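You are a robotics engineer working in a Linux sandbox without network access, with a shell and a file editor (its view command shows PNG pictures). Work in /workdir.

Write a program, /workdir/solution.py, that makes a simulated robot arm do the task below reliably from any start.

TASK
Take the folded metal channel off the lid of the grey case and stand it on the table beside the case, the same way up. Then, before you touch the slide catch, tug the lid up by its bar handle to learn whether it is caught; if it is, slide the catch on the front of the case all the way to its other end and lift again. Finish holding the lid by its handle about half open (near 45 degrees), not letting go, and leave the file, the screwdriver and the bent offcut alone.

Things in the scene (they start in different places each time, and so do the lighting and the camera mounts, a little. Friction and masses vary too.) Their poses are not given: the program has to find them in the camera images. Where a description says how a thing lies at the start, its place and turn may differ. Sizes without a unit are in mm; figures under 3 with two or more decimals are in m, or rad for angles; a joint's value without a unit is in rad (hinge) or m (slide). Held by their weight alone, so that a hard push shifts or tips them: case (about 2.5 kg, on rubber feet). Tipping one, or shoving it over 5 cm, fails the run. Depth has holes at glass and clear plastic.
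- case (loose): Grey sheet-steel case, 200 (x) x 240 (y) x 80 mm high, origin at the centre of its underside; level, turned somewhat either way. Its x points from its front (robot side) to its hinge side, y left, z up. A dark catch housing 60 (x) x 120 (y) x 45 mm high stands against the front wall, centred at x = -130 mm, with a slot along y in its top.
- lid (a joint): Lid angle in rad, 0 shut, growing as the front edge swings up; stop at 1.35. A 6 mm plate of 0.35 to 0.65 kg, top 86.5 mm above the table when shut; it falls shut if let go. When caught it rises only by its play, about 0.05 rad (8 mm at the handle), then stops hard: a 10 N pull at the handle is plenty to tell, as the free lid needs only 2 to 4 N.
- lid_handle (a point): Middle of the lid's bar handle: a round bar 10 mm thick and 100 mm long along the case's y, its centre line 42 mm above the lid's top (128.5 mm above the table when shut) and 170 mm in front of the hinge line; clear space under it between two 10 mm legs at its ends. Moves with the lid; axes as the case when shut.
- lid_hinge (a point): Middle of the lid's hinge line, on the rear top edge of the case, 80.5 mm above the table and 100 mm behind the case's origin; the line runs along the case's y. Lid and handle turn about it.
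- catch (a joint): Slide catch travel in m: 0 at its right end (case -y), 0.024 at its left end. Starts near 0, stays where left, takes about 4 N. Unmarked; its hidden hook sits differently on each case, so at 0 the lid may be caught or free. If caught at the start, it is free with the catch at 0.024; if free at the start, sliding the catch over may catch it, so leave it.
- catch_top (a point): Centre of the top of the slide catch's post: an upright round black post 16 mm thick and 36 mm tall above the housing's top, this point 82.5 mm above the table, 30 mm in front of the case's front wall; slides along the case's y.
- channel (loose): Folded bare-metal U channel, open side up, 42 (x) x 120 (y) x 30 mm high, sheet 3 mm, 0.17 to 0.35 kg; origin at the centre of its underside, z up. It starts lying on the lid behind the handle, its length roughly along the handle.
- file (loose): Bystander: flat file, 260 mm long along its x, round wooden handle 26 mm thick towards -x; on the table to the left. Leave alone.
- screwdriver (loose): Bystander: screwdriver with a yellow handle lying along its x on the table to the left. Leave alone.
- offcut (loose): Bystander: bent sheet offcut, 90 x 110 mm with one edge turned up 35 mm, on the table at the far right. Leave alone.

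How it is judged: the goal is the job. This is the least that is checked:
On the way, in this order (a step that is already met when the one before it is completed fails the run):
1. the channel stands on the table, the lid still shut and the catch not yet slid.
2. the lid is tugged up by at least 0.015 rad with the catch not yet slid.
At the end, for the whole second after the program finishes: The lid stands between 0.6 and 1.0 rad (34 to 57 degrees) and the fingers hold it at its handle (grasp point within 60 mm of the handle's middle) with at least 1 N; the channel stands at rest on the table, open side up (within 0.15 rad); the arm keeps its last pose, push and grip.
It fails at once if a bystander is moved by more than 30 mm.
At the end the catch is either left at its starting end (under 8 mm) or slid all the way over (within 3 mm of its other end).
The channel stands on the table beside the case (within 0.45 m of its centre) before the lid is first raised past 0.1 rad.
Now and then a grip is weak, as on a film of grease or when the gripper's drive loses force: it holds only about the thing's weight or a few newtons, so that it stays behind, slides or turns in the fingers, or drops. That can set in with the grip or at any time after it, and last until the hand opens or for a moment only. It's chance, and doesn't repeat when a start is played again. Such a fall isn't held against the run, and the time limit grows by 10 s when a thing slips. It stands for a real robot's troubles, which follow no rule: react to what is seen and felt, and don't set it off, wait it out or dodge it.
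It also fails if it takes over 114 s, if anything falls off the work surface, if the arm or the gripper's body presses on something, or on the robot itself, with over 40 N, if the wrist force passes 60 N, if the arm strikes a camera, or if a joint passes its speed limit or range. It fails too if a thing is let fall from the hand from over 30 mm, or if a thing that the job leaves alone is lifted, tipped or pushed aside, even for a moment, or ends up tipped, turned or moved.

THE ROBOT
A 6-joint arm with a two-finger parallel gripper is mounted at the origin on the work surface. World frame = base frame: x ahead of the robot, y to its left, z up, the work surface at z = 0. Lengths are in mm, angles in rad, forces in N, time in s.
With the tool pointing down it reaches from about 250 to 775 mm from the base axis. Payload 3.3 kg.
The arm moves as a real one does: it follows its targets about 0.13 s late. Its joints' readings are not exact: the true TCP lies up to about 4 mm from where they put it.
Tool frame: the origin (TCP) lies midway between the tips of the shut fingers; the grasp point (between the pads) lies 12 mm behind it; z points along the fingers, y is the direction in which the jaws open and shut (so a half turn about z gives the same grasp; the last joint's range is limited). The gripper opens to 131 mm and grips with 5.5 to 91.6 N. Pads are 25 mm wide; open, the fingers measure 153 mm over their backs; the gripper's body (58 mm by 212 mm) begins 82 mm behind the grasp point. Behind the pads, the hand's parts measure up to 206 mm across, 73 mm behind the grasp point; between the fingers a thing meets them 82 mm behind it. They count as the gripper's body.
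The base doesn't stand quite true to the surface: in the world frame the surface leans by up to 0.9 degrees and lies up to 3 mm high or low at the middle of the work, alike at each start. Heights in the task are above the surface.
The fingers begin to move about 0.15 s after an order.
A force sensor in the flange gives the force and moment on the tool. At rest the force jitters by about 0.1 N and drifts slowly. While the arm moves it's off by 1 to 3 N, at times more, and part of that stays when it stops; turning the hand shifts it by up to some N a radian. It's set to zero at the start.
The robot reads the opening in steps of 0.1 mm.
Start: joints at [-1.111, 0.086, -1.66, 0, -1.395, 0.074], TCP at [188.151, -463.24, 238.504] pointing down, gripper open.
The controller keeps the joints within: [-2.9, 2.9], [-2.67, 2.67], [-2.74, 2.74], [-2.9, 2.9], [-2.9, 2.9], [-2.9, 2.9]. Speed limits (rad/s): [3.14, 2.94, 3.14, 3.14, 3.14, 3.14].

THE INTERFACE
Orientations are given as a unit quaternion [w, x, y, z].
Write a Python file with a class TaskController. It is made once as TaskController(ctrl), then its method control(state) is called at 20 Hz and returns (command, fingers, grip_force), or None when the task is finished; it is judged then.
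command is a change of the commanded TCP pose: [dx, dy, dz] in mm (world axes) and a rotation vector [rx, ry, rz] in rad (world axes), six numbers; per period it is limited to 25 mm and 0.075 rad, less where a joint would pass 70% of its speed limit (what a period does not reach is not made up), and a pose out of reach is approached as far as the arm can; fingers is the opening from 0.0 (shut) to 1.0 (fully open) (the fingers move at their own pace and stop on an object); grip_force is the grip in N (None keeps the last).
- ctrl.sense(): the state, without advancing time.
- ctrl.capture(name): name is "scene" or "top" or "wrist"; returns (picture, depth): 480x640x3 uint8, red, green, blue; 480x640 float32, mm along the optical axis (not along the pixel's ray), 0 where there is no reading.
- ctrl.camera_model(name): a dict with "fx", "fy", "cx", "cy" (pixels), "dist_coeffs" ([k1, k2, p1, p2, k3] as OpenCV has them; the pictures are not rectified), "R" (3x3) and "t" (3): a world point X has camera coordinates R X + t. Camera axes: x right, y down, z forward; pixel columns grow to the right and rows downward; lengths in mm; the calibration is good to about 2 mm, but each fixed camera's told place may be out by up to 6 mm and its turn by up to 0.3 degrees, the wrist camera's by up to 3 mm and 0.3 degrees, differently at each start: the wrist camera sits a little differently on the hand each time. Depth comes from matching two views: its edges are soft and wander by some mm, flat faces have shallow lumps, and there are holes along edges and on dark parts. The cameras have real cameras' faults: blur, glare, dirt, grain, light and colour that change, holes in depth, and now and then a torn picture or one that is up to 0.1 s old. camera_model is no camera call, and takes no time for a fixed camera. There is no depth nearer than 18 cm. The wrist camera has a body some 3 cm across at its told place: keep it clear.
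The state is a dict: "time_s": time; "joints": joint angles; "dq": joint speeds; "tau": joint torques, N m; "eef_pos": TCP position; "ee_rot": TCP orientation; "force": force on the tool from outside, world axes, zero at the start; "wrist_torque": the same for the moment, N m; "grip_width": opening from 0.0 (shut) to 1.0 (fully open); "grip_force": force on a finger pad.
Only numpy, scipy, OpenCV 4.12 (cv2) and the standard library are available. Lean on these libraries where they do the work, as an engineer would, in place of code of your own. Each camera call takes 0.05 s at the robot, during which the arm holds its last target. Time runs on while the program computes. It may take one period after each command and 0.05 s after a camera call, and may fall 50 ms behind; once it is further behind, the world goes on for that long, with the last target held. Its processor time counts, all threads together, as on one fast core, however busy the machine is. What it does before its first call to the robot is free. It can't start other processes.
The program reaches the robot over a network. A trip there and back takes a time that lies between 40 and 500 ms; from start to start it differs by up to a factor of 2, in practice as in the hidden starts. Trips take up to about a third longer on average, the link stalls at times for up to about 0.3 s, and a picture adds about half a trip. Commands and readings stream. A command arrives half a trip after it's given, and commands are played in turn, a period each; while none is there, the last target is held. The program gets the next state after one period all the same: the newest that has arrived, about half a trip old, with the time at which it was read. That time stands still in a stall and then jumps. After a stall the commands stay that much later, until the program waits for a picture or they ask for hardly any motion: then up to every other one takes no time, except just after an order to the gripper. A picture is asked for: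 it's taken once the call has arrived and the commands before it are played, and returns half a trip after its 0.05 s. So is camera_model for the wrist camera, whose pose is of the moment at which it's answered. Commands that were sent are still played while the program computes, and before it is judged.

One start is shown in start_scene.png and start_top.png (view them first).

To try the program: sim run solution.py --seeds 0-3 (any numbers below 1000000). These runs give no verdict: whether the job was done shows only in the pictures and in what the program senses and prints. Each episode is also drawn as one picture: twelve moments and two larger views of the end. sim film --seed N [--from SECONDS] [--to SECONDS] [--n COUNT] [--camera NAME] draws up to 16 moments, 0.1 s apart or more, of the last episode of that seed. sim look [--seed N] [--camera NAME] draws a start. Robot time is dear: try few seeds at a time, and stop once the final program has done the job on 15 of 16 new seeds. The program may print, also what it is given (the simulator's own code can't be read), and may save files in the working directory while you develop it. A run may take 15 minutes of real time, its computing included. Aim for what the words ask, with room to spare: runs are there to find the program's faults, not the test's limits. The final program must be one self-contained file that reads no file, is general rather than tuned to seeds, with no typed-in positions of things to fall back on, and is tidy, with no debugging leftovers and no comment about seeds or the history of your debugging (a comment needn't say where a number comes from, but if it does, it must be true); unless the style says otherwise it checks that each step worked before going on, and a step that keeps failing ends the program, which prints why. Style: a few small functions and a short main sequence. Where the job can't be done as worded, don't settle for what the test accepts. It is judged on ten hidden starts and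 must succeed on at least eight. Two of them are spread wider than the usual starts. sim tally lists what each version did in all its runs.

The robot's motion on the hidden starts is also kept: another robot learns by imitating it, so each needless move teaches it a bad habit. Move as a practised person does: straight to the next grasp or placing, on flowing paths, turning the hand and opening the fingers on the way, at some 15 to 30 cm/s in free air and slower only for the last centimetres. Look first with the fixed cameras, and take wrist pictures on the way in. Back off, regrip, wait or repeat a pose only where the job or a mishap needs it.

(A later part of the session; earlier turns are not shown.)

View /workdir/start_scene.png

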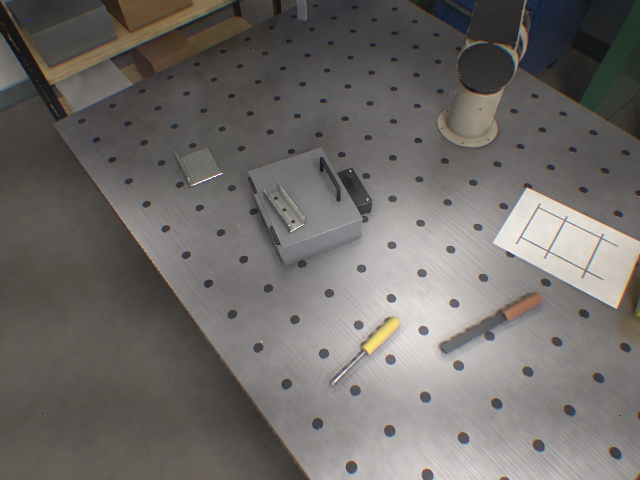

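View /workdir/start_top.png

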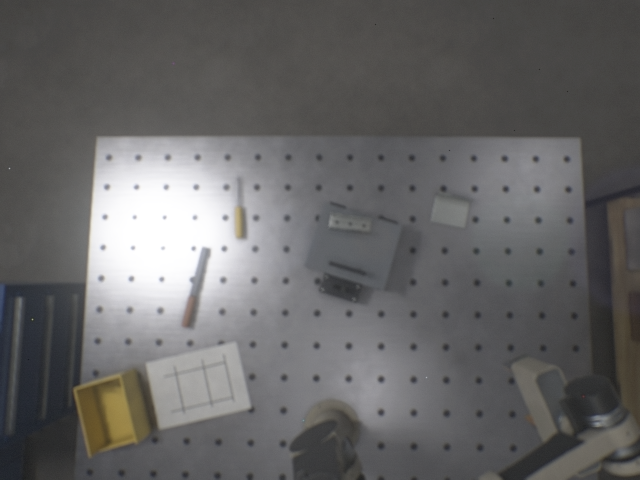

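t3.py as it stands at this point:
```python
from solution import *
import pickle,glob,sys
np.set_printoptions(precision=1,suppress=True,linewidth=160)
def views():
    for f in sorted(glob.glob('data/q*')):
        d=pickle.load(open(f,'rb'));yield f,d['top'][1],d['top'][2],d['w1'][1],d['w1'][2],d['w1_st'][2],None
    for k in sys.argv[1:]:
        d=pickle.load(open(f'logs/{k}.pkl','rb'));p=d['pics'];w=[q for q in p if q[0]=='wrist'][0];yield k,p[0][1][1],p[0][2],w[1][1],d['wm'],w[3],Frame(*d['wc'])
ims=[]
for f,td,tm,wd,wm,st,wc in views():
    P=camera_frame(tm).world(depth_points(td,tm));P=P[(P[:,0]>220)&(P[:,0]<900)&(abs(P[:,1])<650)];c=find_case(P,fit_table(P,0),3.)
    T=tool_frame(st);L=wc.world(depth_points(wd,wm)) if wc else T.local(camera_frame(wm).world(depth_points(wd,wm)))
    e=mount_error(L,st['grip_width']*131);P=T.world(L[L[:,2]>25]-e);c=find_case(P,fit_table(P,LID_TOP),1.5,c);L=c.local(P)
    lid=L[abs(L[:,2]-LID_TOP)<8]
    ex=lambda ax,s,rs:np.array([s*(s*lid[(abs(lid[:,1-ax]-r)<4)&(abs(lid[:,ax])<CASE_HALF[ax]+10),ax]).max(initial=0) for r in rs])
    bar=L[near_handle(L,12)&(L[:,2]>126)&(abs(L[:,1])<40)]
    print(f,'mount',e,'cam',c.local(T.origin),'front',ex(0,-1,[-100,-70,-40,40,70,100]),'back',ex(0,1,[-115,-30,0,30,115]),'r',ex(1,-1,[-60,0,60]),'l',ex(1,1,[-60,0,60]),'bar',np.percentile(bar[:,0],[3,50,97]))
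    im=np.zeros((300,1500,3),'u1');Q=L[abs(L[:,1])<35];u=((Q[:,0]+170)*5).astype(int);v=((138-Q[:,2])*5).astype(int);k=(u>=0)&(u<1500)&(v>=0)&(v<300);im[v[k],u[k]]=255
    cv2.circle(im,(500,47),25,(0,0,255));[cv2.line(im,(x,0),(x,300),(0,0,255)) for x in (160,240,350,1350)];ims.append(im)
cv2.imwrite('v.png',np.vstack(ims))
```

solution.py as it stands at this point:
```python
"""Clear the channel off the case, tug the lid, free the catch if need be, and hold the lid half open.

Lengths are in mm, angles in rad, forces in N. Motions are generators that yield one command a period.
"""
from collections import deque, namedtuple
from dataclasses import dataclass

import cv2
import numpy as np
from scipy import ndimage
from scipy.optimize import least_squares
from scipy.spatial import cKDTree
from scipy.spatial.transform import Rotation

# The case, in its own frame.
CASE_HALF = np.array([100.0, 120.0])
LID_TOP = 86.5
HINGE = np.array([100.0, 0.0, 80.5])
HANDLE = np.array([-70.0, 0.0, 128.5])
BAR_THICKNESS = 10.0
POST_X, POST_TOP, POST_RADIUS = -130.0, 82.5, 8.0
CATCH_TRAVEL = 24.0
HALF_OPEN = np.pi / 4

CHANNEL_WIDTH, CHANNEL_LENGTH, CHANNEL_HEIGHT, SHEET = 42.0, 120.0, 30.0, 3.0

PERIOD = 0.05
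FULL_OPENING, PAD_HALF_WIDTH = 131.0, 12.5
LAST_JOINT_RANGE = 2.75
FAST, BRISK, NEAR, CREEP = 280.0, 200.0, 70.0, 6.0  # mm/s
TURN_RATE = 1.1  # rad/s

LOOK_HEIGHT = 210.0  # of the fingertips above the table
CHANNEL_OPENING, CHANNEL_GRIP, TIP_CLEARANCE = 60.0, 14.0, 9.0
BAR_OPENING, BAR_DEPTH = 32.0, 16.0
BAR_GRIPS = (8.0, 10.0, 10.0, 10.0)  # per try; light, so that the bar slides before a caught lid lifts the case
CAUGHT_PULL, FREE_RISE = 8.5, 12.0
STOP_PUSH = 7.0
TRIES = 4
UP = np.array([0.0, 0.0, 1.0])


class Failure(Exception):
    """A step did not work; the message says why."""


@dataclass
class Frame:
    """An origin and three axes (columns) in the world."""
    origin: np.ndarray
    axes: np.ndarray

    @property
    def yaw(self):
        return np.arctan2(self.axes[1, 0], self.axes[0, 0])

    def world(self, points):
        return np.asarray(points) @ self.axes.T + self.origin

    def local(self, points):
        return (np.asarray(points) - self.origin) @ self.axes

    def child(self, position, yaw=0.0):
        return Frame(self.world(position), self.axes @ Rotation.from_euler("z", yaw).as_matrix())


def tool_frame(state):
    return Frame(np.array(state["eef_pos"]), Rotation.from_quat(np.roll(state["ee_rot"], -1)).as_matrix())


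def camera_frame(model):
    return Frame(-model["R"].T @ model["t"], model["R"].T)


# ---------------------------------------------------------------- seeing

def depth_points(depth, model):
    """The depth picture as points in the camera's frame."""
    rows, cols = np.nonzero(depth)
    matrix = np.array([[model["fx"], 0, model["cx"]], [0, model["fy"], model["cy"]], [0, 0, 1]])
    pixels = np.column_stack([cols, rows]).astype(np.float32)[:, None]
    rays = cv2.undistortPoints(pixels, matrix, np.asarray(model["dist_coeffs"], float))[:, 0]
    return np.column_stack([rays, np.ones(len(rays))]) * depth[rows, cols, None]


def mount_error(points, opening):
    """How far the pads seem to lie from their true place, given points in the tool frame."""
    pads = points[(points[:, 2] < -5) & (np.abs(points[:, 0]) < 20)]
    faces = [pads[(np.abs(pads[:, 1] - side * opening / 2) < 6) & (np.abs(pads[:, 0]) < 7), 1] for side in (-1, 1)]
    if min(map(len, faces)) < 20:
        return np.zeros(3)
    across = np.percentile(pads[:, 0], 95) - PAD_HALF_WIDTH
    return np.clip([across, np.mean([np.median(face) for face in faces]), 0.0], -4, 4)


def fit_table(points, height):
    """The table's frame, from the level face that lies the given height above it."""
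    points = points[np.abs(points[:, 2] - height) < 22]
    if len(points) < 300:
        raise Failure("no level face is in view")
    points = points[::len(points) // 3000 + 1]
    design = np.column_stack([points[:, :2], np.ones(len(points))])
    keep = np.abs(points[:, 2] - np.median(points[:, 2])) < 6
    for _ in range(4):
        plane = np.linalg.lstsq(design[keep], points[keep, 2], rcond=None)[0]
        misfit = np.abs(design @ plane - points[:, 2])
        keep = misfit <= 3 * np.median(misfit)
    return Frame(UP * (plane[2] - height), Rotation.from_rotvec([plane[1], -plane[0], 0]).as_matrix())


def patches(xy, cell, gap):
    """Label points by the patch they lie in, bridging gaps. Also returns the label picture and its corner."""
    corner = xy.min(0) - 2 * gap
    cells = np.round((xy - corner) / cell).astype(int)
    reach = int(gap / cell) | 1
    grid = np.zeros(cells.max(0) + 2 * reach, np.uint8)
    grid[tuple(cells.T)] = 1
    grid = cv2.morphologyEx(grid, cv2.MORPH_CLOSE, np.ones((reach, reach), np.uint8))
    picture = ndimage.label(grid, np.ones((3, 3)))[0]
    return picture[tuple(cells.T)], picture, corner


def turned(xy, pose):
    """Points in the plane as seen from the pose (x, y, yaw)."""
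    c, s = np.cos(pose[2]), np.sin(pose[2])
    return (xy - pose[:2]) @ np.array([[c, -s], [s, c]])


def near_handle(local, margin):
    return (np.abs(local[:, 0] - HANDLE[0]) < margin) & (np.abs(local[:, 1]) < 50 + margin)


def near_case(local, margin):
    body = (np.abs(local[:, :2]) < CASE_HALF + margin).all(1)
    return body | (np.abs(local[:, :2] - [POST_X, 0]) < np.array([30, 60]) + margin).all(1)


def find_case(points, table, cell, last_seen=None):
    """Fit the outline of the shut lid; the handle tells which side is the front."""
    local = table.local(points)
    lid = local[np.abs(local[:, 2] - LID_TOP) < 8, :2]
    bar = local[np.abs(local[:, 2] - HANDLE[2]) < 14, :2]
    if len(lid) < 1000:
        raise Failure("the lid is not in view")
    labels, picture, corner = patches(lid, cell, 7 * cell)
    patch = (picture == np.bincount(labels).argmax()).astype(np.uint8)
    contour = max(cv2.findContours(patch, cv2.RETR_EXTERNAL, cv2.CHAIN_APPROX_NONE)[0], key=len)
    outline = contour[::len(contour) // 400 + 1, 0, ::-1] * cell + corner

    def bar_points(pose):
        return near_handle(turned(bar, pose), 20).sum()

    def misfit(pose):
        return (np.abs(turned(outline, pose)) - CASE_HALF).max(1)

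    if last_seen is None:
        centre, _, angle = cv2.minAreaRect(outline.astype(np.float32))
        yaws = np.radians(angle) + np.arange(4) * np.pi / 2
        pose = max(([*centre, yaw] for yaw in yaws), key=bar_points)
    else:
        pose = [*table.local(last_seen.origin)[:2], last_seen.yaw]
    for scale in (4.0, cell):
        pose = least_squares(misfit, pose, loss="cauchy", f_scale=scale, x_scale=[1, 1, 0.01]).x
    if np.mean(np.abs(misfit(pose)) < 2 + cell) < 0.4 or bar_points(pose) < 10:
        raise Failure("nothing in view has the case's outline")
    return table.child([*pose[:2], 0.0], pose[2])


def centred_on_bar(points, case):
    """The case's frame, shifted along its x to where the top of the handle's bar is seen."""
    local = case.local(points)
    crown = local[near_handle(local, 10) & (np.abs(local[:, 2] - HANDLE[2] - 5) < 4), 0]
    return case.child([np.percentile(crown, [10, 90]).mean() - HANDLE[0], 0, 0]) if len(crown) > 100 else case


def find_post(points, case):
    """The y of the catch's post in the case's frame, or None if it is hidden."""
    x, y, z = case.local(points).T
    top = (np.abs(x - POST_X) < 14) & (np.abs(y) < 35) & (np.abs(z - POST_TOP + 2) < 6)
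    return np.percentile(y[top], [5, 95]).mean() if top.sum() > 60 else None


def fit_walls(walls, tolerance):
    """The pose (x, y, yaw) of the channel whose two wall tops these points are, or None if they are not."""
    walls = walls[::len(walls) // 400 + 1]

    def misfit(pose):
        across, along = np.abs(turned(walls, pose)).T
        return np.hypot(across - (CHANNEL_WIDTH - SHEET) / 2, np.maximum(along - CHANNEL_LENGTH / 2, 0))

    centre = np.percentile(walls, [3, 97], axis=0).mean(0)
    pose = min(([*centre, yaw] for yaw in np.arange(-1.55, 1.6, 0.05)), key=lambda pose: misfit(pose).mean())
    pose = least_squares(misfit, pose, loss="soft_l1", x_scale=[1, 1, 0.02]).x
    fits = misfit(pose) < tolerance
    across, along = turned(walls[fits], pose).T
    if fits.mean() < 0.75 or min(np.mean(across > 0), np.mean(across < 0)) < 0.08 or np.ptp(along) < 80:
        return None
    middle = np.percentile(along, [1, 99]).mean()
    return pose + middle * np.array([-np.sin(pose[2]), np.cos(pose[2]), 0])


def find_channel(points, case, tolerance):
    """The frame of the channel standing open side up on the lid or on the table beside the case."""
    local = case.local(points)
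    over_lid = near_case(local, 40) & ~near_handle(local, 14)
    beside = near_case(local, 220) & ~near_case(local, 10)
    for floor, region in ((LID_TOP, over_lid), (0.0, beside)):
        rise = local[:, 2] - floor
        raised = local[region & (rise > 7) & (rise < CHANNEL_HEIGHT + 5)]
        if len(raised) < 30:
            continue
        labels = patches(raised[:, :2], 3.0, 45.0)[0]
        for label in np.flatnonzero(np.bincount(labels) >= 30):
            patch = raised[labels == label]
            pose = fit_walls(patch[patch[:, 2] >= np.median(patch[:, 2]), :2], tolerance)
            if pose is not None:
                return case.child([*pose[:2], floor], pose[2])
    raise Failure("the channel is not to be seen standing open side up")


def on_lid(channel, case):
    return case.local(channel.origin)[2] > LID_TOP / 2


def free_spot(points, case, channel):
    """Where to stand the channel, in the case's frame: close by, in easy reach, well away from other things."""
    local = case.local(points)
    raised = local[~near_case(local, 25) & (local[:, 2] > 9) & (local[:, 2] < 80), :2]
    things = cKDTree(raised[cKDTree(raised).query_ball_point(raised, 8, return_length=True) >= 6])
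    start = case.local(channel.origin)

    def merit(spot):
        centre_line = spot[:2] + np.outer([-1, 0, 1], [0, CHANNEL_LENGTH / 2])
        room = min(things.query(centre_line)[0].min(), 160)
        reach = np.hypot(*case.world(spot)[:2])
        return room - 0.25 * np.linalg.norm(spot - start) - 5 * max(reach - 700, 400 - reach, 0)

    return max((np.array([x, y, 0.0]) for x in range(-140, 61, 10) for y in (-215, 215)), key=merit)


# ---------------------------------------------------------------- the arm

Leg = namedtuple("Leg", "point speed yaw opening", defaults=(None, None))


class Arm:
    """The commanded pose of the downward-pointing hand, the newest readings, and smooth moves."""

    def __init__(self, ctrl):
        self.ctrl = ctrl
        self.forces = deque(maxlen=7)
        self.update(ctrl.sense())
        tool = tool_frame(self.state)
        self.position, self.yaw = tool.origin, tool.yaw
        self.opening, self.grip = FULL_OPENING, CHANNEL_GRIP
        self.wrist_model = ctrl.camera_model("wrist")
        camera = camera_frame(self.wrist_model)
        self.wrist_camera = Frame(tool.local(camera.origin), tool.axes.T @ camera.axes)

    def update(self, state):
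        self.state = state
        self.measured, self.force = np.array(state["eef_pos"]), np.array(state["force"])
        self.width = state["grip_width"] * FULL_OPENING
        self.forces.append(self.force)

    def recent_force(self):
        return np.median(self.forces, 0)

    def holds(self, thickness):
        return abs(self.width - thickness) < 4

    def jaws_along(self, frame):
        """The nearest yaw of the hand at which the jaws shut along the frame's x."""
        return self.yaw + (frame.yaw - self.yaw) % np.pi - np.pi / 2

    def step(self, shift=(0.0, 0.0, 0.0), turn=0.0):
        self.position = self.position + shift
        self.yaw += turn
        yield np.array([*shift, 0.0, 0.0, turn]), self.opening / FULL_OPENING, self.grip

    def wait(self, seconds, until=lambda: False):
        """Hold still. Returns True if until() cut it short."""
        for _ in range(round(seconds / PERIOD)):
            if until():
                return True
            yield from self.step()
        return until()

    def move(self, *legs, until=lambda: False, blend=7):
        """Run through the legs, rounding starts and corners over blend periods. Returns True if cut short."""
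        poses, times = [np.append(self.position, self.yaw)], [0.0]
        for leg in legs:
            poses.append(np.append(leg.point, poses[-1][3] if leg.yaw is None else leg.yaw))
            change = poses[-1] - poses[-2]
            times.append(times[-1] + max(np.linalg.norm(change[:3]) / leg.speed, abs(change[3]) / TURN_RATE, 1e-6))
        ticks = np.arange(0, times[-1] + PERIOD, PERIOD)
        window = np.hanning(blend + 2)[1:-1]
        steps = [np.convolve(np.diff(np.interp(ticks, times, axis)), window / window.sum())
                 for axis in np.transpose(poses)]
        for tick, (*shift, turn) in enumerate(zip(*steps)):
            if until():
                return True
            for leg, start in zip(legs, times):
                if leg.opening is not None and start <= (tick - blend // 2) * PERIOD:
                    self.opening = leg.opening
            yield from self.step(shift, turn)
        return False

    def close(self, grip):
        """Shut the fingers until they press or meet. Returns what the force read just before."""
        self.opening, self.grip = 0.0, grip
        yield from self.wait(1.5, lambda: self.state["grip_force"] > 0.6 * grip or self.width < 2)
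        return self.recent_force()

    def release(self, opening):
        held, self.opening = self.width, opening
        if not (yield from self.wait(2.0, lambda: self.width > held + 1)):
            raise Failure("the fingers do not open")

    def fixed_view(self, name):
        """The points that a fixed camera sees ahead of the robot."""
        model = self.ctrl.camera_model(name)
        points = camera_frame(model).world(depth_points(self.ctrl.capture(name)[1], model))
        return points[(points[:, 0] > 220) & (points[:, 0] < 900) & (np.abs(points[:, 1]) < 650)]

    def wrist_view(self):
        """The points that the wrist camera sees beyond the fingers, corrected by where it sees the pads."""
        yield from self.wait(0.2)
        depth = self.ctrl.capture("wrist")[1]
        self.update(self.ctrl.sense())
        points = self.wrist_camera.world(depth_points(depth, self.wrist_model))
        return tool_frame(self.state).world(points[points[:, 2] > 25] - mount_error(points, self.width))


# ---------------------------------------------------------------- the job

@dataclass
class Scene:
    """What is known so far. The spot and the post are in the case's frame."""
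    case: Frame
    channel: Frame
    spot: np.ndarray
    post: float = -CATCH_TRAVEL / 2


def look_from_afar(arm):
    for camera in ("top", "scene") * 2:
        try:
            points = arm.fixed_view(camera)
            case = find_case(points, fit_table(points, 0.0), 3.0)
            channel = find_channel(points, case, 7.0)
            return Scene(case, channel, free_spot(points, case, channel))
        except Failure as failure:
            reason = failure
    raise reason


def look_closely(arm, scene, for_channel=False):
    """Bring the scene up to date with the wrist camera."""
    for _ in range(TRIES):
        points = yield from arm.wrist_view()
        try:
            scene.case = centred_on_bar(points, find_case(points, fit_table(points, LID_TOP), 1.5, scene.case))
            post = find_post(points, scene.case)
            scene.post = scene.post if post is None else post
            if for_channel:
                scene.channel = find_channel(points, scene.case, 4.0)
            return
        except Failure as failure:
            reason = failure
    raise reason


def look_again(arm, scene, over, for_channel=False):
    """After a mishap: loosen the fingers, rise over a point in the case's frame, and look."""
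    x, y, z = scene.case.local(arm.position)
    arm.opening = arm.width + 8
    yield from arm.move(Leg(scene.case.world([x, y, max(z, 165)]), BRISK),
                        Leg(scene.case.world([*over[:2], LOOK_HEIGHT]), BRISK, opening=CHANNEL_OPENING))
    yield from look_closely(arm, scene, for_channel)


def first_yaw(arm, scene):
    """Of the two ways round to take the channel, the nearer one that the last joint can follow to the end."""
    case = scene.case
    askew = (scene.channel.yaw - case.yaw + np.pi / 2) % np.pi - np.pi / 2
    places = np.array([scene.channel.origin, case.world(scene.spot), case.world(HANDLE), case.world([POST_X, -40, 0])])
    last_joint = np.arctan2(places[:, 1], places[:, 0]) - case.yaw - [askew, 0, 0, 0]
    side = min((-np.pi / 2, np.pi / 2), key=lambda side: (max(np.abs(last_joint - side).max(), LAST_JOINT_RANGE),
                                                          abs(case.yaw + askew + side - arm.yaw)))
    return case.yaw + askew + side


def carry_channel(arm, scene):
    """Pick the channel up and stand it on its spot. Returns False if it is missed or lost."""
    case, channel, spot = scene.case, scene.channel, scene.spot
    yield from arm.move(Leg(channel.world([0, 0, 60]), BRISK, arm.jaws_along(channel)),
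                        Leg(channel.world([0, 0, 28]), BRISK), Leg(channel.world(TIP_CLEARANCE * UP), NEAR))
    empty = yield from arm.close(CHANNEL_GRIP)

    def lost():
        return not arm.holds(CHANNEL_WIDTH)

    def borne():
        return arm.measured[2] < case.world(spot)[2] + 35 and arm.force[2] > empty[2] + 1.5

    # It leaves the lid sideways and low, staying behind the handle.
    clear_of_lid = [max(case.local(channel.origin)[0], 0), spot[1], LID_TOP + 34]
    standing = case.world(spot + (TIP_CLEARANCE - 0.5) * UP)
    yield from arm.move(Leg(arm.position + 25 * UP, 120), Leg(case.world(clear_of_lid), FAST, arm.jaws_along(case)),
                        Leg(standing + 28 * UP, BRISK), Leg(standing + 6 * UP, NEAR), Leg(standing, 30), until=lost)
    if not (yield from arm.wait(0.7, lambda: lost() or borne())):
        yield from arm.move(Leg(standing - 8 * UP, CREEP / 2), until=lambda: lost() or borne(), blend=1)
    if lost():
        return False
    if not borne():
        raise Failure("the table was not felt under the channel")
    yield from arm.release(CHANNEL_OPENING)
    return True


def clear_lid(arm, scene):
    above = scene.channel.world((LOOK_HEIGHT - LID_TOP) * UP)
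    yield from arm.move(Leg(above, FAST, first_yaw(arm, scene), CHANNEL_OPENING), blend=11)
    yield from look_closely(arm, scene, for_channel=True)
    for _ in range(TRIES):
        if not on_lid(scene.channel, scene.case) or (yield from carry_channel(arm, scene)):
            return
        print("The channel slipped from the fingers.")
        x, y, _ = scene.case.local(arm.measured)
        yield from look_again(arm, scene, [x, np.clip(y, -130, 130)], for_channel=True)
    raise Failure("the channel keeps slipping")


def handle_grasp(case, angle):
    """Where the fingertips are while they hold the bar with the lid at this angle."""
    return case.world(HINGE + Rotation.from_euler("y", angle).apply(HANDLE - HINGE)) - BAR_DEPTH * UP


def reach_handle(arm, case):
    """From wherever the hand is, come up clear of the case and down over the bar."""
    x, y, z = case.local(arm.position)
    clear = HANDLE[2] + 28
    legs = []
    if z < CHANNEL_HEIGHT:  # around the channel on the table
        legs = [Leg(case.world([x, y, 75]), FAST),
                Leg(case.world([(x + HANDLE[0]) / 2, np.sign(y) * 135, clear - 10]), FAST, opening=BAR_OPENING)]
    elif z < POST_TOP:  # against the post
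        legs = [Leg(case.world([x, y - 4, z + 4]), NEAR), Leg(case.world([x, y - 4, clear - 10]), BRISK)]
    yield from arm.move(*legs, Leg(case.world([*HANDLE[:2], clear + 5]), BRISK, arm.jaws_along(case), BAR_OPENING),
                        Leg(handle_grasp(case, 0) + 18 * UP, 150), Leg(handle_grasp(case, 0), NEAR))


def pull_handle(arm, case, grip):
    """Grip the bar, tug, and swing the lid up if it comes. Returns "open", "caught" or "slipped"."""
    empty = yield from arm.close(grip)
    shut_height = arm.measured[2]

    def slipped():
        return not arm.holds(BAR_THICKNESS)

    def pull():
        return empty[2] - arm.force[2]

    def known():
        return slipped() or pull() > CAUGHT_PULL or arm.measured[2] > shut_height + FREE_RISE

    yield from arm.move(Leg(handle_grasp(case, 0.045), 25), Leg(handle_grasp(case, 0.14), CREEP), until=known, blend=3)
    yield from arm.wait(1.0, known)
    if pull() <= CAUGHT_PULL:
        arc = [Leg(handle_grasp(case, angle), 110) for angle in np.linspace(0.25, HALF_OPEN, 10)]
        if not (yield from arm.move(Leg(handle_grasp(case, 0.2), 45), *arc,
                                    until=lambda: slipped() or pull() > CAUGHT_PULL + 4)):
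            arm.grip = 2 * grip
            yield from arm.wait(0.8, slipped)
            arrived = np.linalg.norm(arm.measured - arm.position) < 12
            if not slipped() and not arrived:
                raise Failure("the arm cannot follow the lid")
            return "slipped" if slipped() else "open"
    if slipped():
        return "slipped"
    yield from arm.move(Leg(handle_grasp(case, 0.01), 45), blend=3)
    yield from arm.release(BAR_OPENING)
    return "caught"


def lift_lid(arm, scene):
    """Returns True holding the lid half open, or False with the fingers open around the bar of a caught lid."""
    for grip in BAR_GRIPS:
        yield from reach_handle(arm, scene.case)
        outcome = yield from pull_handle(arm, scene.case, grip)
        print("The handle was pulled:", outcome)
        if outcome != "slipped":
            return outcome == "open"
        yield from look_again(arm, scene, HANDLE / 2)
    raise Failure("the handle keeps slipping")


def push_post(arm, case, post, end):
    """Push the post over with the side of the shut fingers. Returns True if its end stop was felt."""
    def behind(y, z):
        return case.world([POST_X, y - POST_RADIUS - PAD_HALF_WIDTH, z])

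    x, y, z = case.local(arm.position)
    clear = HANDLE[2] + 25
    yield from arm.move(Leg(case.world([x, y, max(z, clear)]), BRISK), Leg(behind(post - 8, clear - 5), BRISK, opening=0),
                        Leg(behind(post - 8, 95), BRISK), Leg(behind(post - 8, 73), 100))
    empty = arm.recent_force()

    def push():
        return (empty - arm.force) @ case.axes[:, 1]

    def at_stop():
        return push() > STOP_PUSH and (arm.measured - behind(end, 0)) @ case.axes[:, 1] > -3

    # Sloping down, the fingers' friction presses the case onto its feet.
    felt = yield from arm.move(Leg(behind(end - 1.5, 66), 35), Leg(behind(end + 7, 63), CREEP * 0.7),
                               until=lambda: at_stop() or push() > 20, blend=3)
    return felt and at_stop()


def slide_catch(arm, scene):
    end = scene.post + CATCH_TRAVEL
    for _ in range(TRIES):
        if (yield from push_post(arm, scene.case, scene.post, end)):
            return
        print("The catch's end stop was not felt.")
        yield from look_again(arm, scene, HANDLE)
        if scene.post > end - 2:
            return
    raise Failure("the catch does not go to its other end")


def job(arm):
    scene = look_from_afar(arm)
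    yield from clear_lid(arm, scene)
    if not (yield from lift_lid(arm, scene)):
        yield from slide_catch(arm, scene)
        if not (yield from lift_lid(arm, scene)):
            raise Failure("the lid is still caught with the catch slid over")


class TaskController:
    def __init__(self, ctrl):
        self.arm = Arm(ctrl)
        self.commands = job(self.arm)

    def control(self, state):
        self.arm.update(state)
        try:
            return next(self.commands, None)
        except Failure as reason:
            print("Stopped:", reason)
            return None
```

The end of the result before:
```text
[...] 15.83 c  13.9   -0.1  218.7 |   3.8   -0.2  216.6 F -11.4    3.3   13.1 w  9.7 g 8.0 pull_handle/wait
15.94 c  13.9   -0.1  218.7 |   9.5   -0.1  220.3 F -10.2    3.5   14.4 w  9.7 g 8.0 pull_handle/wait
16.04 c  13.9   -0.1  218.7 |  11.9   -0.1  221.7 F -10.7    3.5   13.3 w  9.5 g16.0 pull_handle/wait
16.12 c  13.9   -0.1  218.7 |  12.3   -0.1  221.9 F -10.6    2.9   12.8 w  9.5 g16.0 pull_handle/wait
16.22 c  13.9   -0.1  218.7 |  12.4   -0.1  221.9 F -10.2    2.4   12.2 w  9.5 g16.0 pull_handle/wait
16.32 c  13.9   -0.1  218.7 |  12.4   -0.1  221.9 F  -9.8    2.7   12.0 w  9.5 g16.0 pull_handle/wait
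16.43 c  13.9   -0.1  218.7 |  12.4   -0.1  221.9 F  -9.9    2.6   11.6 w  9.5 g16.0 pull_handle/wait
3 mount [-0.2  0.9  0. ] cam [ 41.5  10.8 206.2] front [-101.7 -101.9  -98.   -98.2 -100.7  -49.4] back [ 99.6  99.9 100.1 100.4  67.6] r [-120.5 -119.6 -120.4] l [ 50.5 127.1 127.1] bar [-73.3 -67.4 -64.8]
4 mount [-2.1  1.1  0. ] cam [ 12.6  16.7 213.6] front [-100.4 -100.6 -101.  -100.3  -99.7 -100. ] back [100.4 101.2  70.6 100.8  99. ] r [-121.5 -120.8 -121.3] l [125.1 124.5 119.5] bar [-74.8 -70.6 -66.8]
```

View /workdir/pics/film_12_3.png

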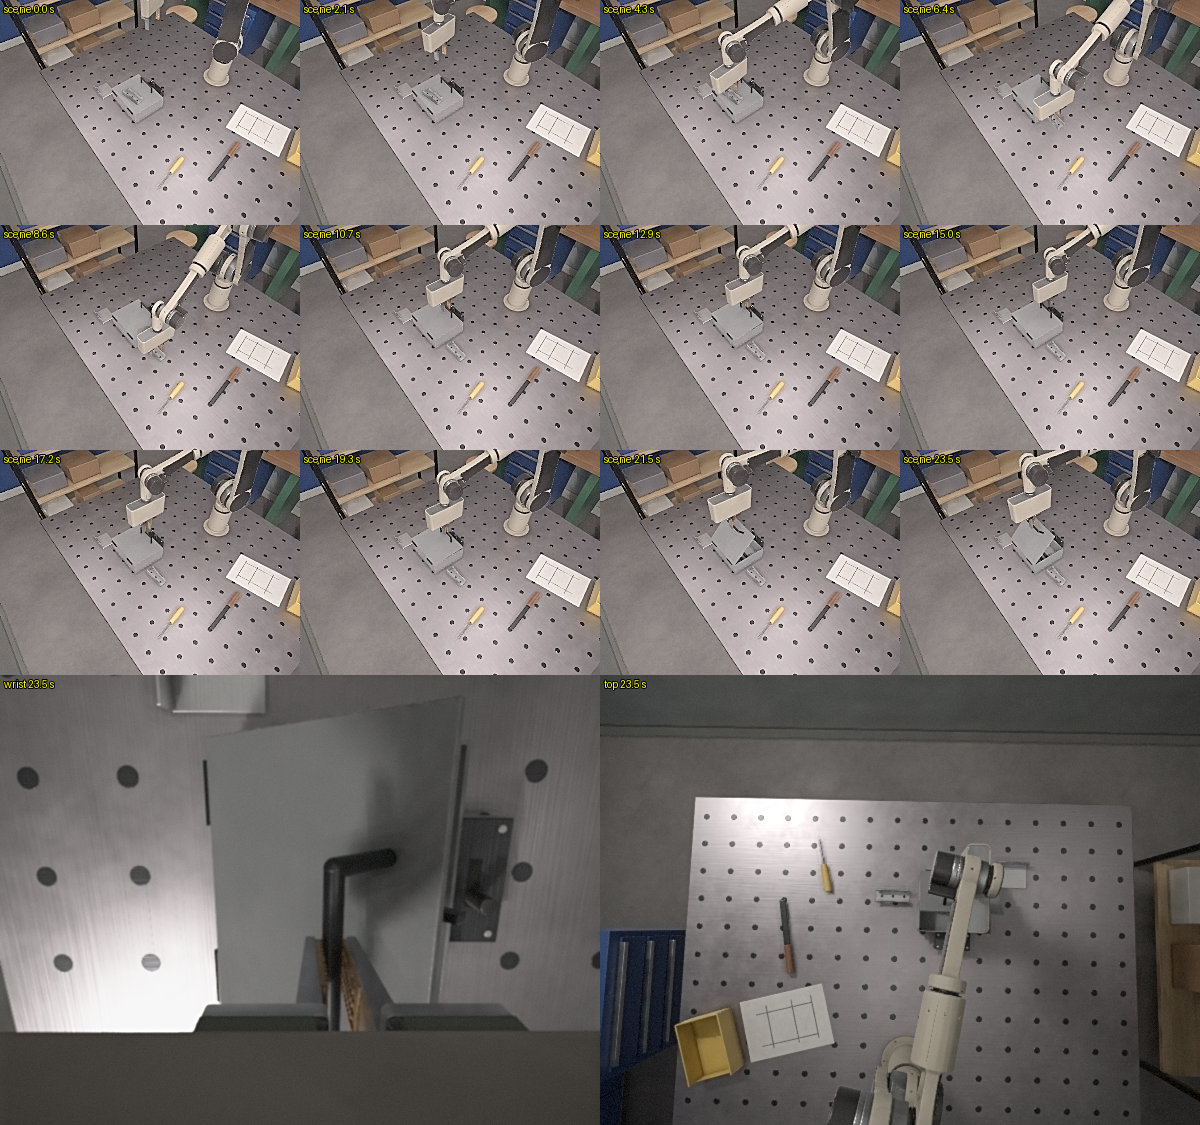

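```bash
cd /workdir; cat > summ.py <<'E'
import pickle,sys,numpy as np,itertools
np.set_printoptions(precision=1,suppress=True,linewidth=200)
for k in sys.argv[1:]:
    d=pickle.load(open(f'logs/{k}.pkl','rb'));o,A=d['case'];L=d['log']
    t=np.array([l['time_s'] for l in L]);F=np.array([l['force'] for l in L])@A;P=(np.array([l['eef_pos'] for l in L])-o)@A;C=(np.array([l['cmd'] for l in L])-o)@A
    m=[l['mark'] for l in L];w=np.array([l['grip_width']*131 for l in L]);sel=lambda s:np.array([s in x for x in m])
    out=f'{k}: '
    i=sel('carry_channel/release')
    if i.any(): out+=f"wait {sel('carry_channel/wait').sum()*.05:.2f} place F {F[i,2].max():.1f} z {P[i,2][0]:.1f} |"
    i=np.flatnonzero(sel('pull_handle/move'))
    if len(i):
        out+=f' gripF {F[i[1]]} pull {-F[sel("pull_handle"),2].min():.1f}'
        j=i[(P[i,2]>P[i[0],2]+2)&(P[i,2]<P[i[0],2]+7)][:8]
        if len(j): out+=f' lidw {-np.median(F[j,2]):.1f} |'
    i=np.flatnonzero(sel('push_post'))
    if len(i):
        i=np.arange(i[0],i[-1]+12);i=i[(P[i,2]<78)&(P[i,0]<-120)];c=i[F[i,1]<-3];s=i[F[i,1]<-7.2]
        out+=f' contact {P[c[0],1]+20.5:.1f} slide {-np.median(F[c[:10],1]):.1f} stop {P[s[0],1]+20.5 if len(s) else 0:.1f} maxy {P[i,1].max()+20.5:.1f} F {-F[i,1].min():.1f} up {-F[i,2].min():.1f}|'
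    print(out,'end',P[-1],F[-1],round(w[-1],1))
E
python3 summ.py 2 3 4 5
cat > t4.py <<'E'
from solution import *
import pickle,sys
np.set_printoptions(precision=1,suppress=True,linewidth=160)
for k in sys.argv[1:]:
    d=pickle.load(open(f'logs/{k}.pkl','rb'));w=[q for q in d['pics'] if q[0]=='wrist'][0];st=w[3]
    L=Frame(*d['wc']).world(depth_points(w[1][1],d['wm']));e=mount_error(L,st['grip_width']*131);P=tool_frame(st).world(L[L[:,2]>25]-e);c=Frame(*d['case']);x,y,z=c.local(P).T
    o=[]
    for lo in (8,4,2):
        top=(abs(x-POST_X)<14)&(abs(y)<35)&(z>POST_TOP-lo)&(z<POST_TOP+4);o.append((top.sum(),np.percentile(y[top],[5,95]).round(1),np.median(x[top]).round(1)))
    c2=centred_on_bar(P,find_case(P,fit_table(P,LID_TOP),1.5,c))
    print(k,e,*o,c.local(c2.origin))
E
sed -i 's/- LID_TOP) < 8, :2\]/- LID_TOP) < 2.5 * cell, :2]/' solution.py; python3 t4.py 2 3 4 5
```

```text
2: wait 0.30 place F 9.5 z 9.9 | gripF [-2.   1.5  9.2] pull 3.4 lidw 2.4 | end [ 12.4  -0.1 221.9] [-10.1   2.6  12. ] 9.5
3: wait 0.70 place F 6.7 z 9.3 | gripF [-6.8  2.3 12.7] pull 17.4 lidw 2.9 | contact -7.8 slide 4.8 stop 12.8 maxy 14.4 F 14.5 up 8.2| end [ 14.3   0.1 223.1] [-2.3  4.  -2. ] 9.5
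4: wait 0.25 place F 9.4 z 10.2 | gripF [-1.9 -0.8  6.5] pull 16.1 lidw 3.7 | contact -8.3 slide 4.9 stop 12.9 maxy 13.5 F 12.8 up 0.7| end [ 12.5   0.1 222.3] [-5.9  3.3  1.9] 9.5
5: wait 0.35 place F 6.4 z 9.6 | gripF [-0.6  0.4  9.3] pull 16.5 lidw 3.0 | contact -8.1 slide 5.0 stop 13.7 maxy 13.9 F 13.5 up 5.8| end [ 12.2  -0.2 221.2] [-4.8 -1.4  3. ] 9.5
2 [-1.8 -1.4  0. ] (np.int64(436), array([-19.3,  -7.9]), np.float64(-128.9)) (np.int64(375), array([-19. ,  -8.1]), np.float64(-129.5)) (np.int64(340), array([-18.9,  -8.5]), np.float64(-129.7)) [ 0.  -2.4 -0. ]
3 [-0.2  0.9  0. ] (np.int64(307), array([-14.6,  -1.4]), np.float64(-127.7)) (np.int64(248), array([-14.4,  -1.7]), np.float64(-128.1)) (np.int64(195), array([-14.1,  -2.2]), np.float64(-128.8)) [-0.   0.9 -0. ]
4 [-2.1  1.1  0. ] (np.int64(425), array([-15.1,  -3.6]), np.float64(-129.0)) (np.int64(371), array([-14.8,  -4. ]), np.float64(-129.2)) (np.int64(325), array([-14.6,  -4.5]), np.float64(-129.5)) [ 0.   1.3 -0. ]
5 [-2.2  1.3  0. ] (np.int64(391), array([-17.9,  -4.9]), np.float64(-128.9)) (np.int64(314), array([-17.7,  -5.8]), np.float64(-129.4)) (np.int64(270), array([-17.4,  -6. ]), np.float64(-129.7)) [0.  0.2 0. ]
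```

```bash
cd /workdir; python3 - <<'E'
s=open('solution.py').read()
def rep(a,b):
    global s
    assert s.count(a)==1,a
    s=s.replace(a,b)
rep('CATCH_TRAVEL = 24.0\n','POST_START, POST_END = -12.0, 12.0\n')
rep('post: float = -CATCH_TRAVEL / 2','post: float = POST_START')
rep('(np.abs(z - POST_TOP + 2) < 6)','(np.abs(z - POST_TOP) < 4)')
rep('32.0, 16.0','32.0, 19.0')
rep('(8.0, 10.0, 10.0, 10.0)','(7.0, 9.0, 9.0, 9.0)')
rep('''    """Where the fingertips are while they hold the bar with the lid at this angle."""
    return case.world(HINGE + Rotation.from_euler("y", angle).apply(HANDLE - HINGE)) - BAR_DEPTH * UP
''','''    """Where the fingertips are with the lid at this angle. As the bar turns it rolls down the pads."""
    bar = HINGE + Rotation.from_euler("y", angle).apply(HANDLE - HINGE)
    return case.world(bar) - (BAR_DEPTH - angle * BAR_THICKNESS / 2) * UP
''')
rep('(TIP_CLEARANCE - 0.5)','(TIP_CLEARANCE - 1)')
rep('''Leg(case.world([x, y - 4, z + 4]), NEAR), Leg(case.world([x, y - 4, clear - 10]), BRISK)]''','''Leg(case.world([x, y - 9, z + 2]), NEAR), Leg(case.world([x, y - 9, clear - 10]), BRISK)]''')
a=s.index('def pull_handle');b=s.index('def lift_lid')
s=s[:a]+'''def pull_handle(arm, case, grip):
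    """Grip the bar, tug, and swing the lid up if it comes. Returns "open", "caught" or "slipped"."""
    empty = yield from arm.close(grip)
    shut_height = arm.measured[2]

    def rise():
        return arm.measured[2] - shut_height

    def slipped():
        return not arm.holds(BAR_THICKNESS)

    def caught():
        """Two readings in a row of a hard pull, while the bar can still be at the end of the lid's play."""
        return rise() < FREE_RISE + BAR_DEPTH and all(empty[2] - arm.forces[i][2] > CAUGHT_PULL for i in (-1, -2))

    def stopped():
        return slipped() or caught()

    yield from arm.move(Leg(handle_grasp(case, 0.05), 25), Leg(handle_grasp(case, 0.14), CREEP),
                        until=lambda: stopped() or rise() > FREE_RISE, blend=3)
    arc = [Leg(handle_grasp(case, angle), 110) for angle in np.linspace(0.25, HALF_OPEN, 10)]
    if not (yield from arm.move(Leg(handle_grasp(case, 0.2), 45), *arc, until=stopped)):
        arm.grip = 2 * grip
        if not (yield from arm.wait(0.8, slipped)):
            if np.linalg.norm(arm.measured - arm.position) > 15:
                raise Failure("the arm cannot follow the lid")
            return "open"
    if slipped():
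        return "slipped"
    yield from arm.move(Leg(handle_grasp(case, 0.005), 45), blend=3)
    yield from arm.release(BAR_OPENING)
    return "caught"


'''+s[b:]
rep('def push_post(arm, case, post, end):','def push_post(arm, case, post):')
rep('behind(end, 0)) @ case.axes[:, 1] > -3','behind(POST_END, 0)) @ case.axes[:, 1] > -4')
rep('Leg(behind(end - 1.5, 66), 35), Leg(behind(end + 7, 63), CREEP * 0.7)','Leg(behind(POST_END - 0.5, 66), 35), Leg(behind(POST_END + 9, 63), CREEP / 2)')
rep('    end = scene.post + CATCH_TRAVEL\n','')
rep('scene.post, end)','scene.post)')
rep('scene.post > end - 2','scene.post > POST_END - 1')
rep('280.0, 200.0, 70.0, 6.0','280.0, 200.0, 70.0, 7.0')
open('solution.py','w').write(s)
E
cat solution.py hook.py > dev.py; sim run dev.py --seeds 4-9; python3 summ.py 6 7 8 9 10 11
```

```text
seed 4: ran (17.19 s, 0.19 s of it while the program computed)
  peaks (forces smoothed over 0.04 s; joint_speed as a share of its limit): {'wrist_N': 19.77, 'joint_speed': 0.21}
  printed:
    t 4.2 case [638.04  42.68  -4.42] -0.198 ch [39.7 39.2 86.5] 0.46 post -7.8 spot [   0. -215.    0.]
    The handle was pulled: open
    log 7
seed 5: ran (16.57 s, 0.2 s of it while the program computed)
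  peaks (forces smoothed over 0.04 s; joint_speed as a share of its limit): {'wrist_N': 15.46, 'joint_speed': 0.39}
  printed:
    t 3.7 case [613.03 -18.99  -2.27] -0.4 ch [31.55 26.82 86.5 ] -0.65 post -12.0 spot [  30. -215.    0.]
    The handle was pulled: open
    log 6
seed 6: ran (16.66 s, 0.2 s of it while the program computed)
  peaks (forces smoothed over 0.04 s; joint_speed as a share of its limit): {'wrist_N': 14.65, 'joint_speed': 0.33}
  printed:
    t 3.7 case [577.06 -71.58   1.14] 0.13 ch [20.34 42.81 86.5 ] -0.63 post -13.2 spot [-30. 215.   0.]
    The handle was pulled: open
    log 8
seed 7: ran (25.75 s, 0.18 s of it while the program computed)
  peaks (forces smoothed over 0.04 s; joint_speed as a share of its limit): {'wrist_N': 23.2, 'joint_speed': 0.34}
  printed:
    t 4.2 case [613.18   4.46  -0.16] -0.666 ch [-8.98 31.57 86.5 ] 0.01 post -11.9 spot [ -10. -215.    0.]
    The handle was pulled: caught
    The handle was pulled: open
    log 9
seed 8: ran (17.37 s, 0.17 s of it while the program computed)
  peaks (forces smoothed over 0.04 s; joint_speed as a share of its limit): {'wrist_N': 14.27, 'joint_speed': 0.24}
  printed:
    t 4.4 case [570.34 126.27   0.07] 0.178 ch [59.9 39.2 86.5] -0.05 post -14.2 spot [  60. -215.    0.]
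    The handle was pulled: open
    log 10
seed 9: ran (24.22 s, 0.17 s of it while the program computed)
  peaks (forces smoothed over 0.04 s; joint_speed as a share of its limit): {'wrist_N': 31.38, 'joint_speed': 0.23}
  printed:
    t 3.8 case [603.62 -19.87  -0.27] 0.183 ch [30.4  27.29 86.5 ] 0.2 post -9.4 spot [-140.  215.    0.]
    The handle was pulled: caught
    The handle was pulled: open
    log 11
seed 4 drawn, picture: /workdir/pics/film_18_4.png
seed 5 drawn, picture: /workdir/pics/film_18_5.png
seed 6 drawn, picture: /workdir/pics/film_18_6.png
seed 7 drawn, picture: /workdir/pics/film_18_7.png
seed 8 drawn, picture: /workdir/pics/film_18_8.png
seed 9 drawn, picture: /workdir/pics/film_18_9.png
6 run
6: wait 0.15 place F 15.6 z 9.8 | gripF [-1.8 -0.6  9.5] pull 5.5 lidw 4.9 | end [ 13.8   0.5 220.2] [-0.2  5.5 -2.5] 9.5
7: wait 0.15 place F 19.7 z 10.2 | gripF [-5.   1.3  9. ] pull 4.8 lidw 3.6 | end [ 13.1   0.2 219.9] [-2.8 -5.2 -3.4] 9.5
8: wait 0.20 place F 14.7 z 9.6 | gripF [-6.6  1.5 12.7] pull 4.2 lidw 2.5 | end [ 12.8  -1.7 219.1] [-0.3  6.8 -3.2] 9.5
9: wait 0.20 place F 23.7 z 10.6 | gripF [ 4.7 -5.8  6. ] pull 13.3 lidw 5.8 | contact -18.5 slide 6.7 stop 12.2 maxy 13.0 F 14.5 up 0.7| end [ 13.9  -0.3 219.7] [ 0.5 -5.  -4.5] 9.5
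10: wait 0.15 place F 14.8 z 10.0 | gripF [-2.6  1.2  5.2] pull 11.1 lidw 3.0 | end [ 13.6   0.3 220.5] [-1.7  6.7 -3.7] 9.5
11: wait 0.00 place F 30.4 z 14.9 | gripF [-15.2   0.8  16.5] pull 16.3 lidw 2.9 | contact -8.4 slide 5.1 stop 12.9 maxy 13.0 F 10.9 up 0.9| end [ 13.8  -0.2 220.3] [-4.7 -5.2 -0.6] 9.5
```

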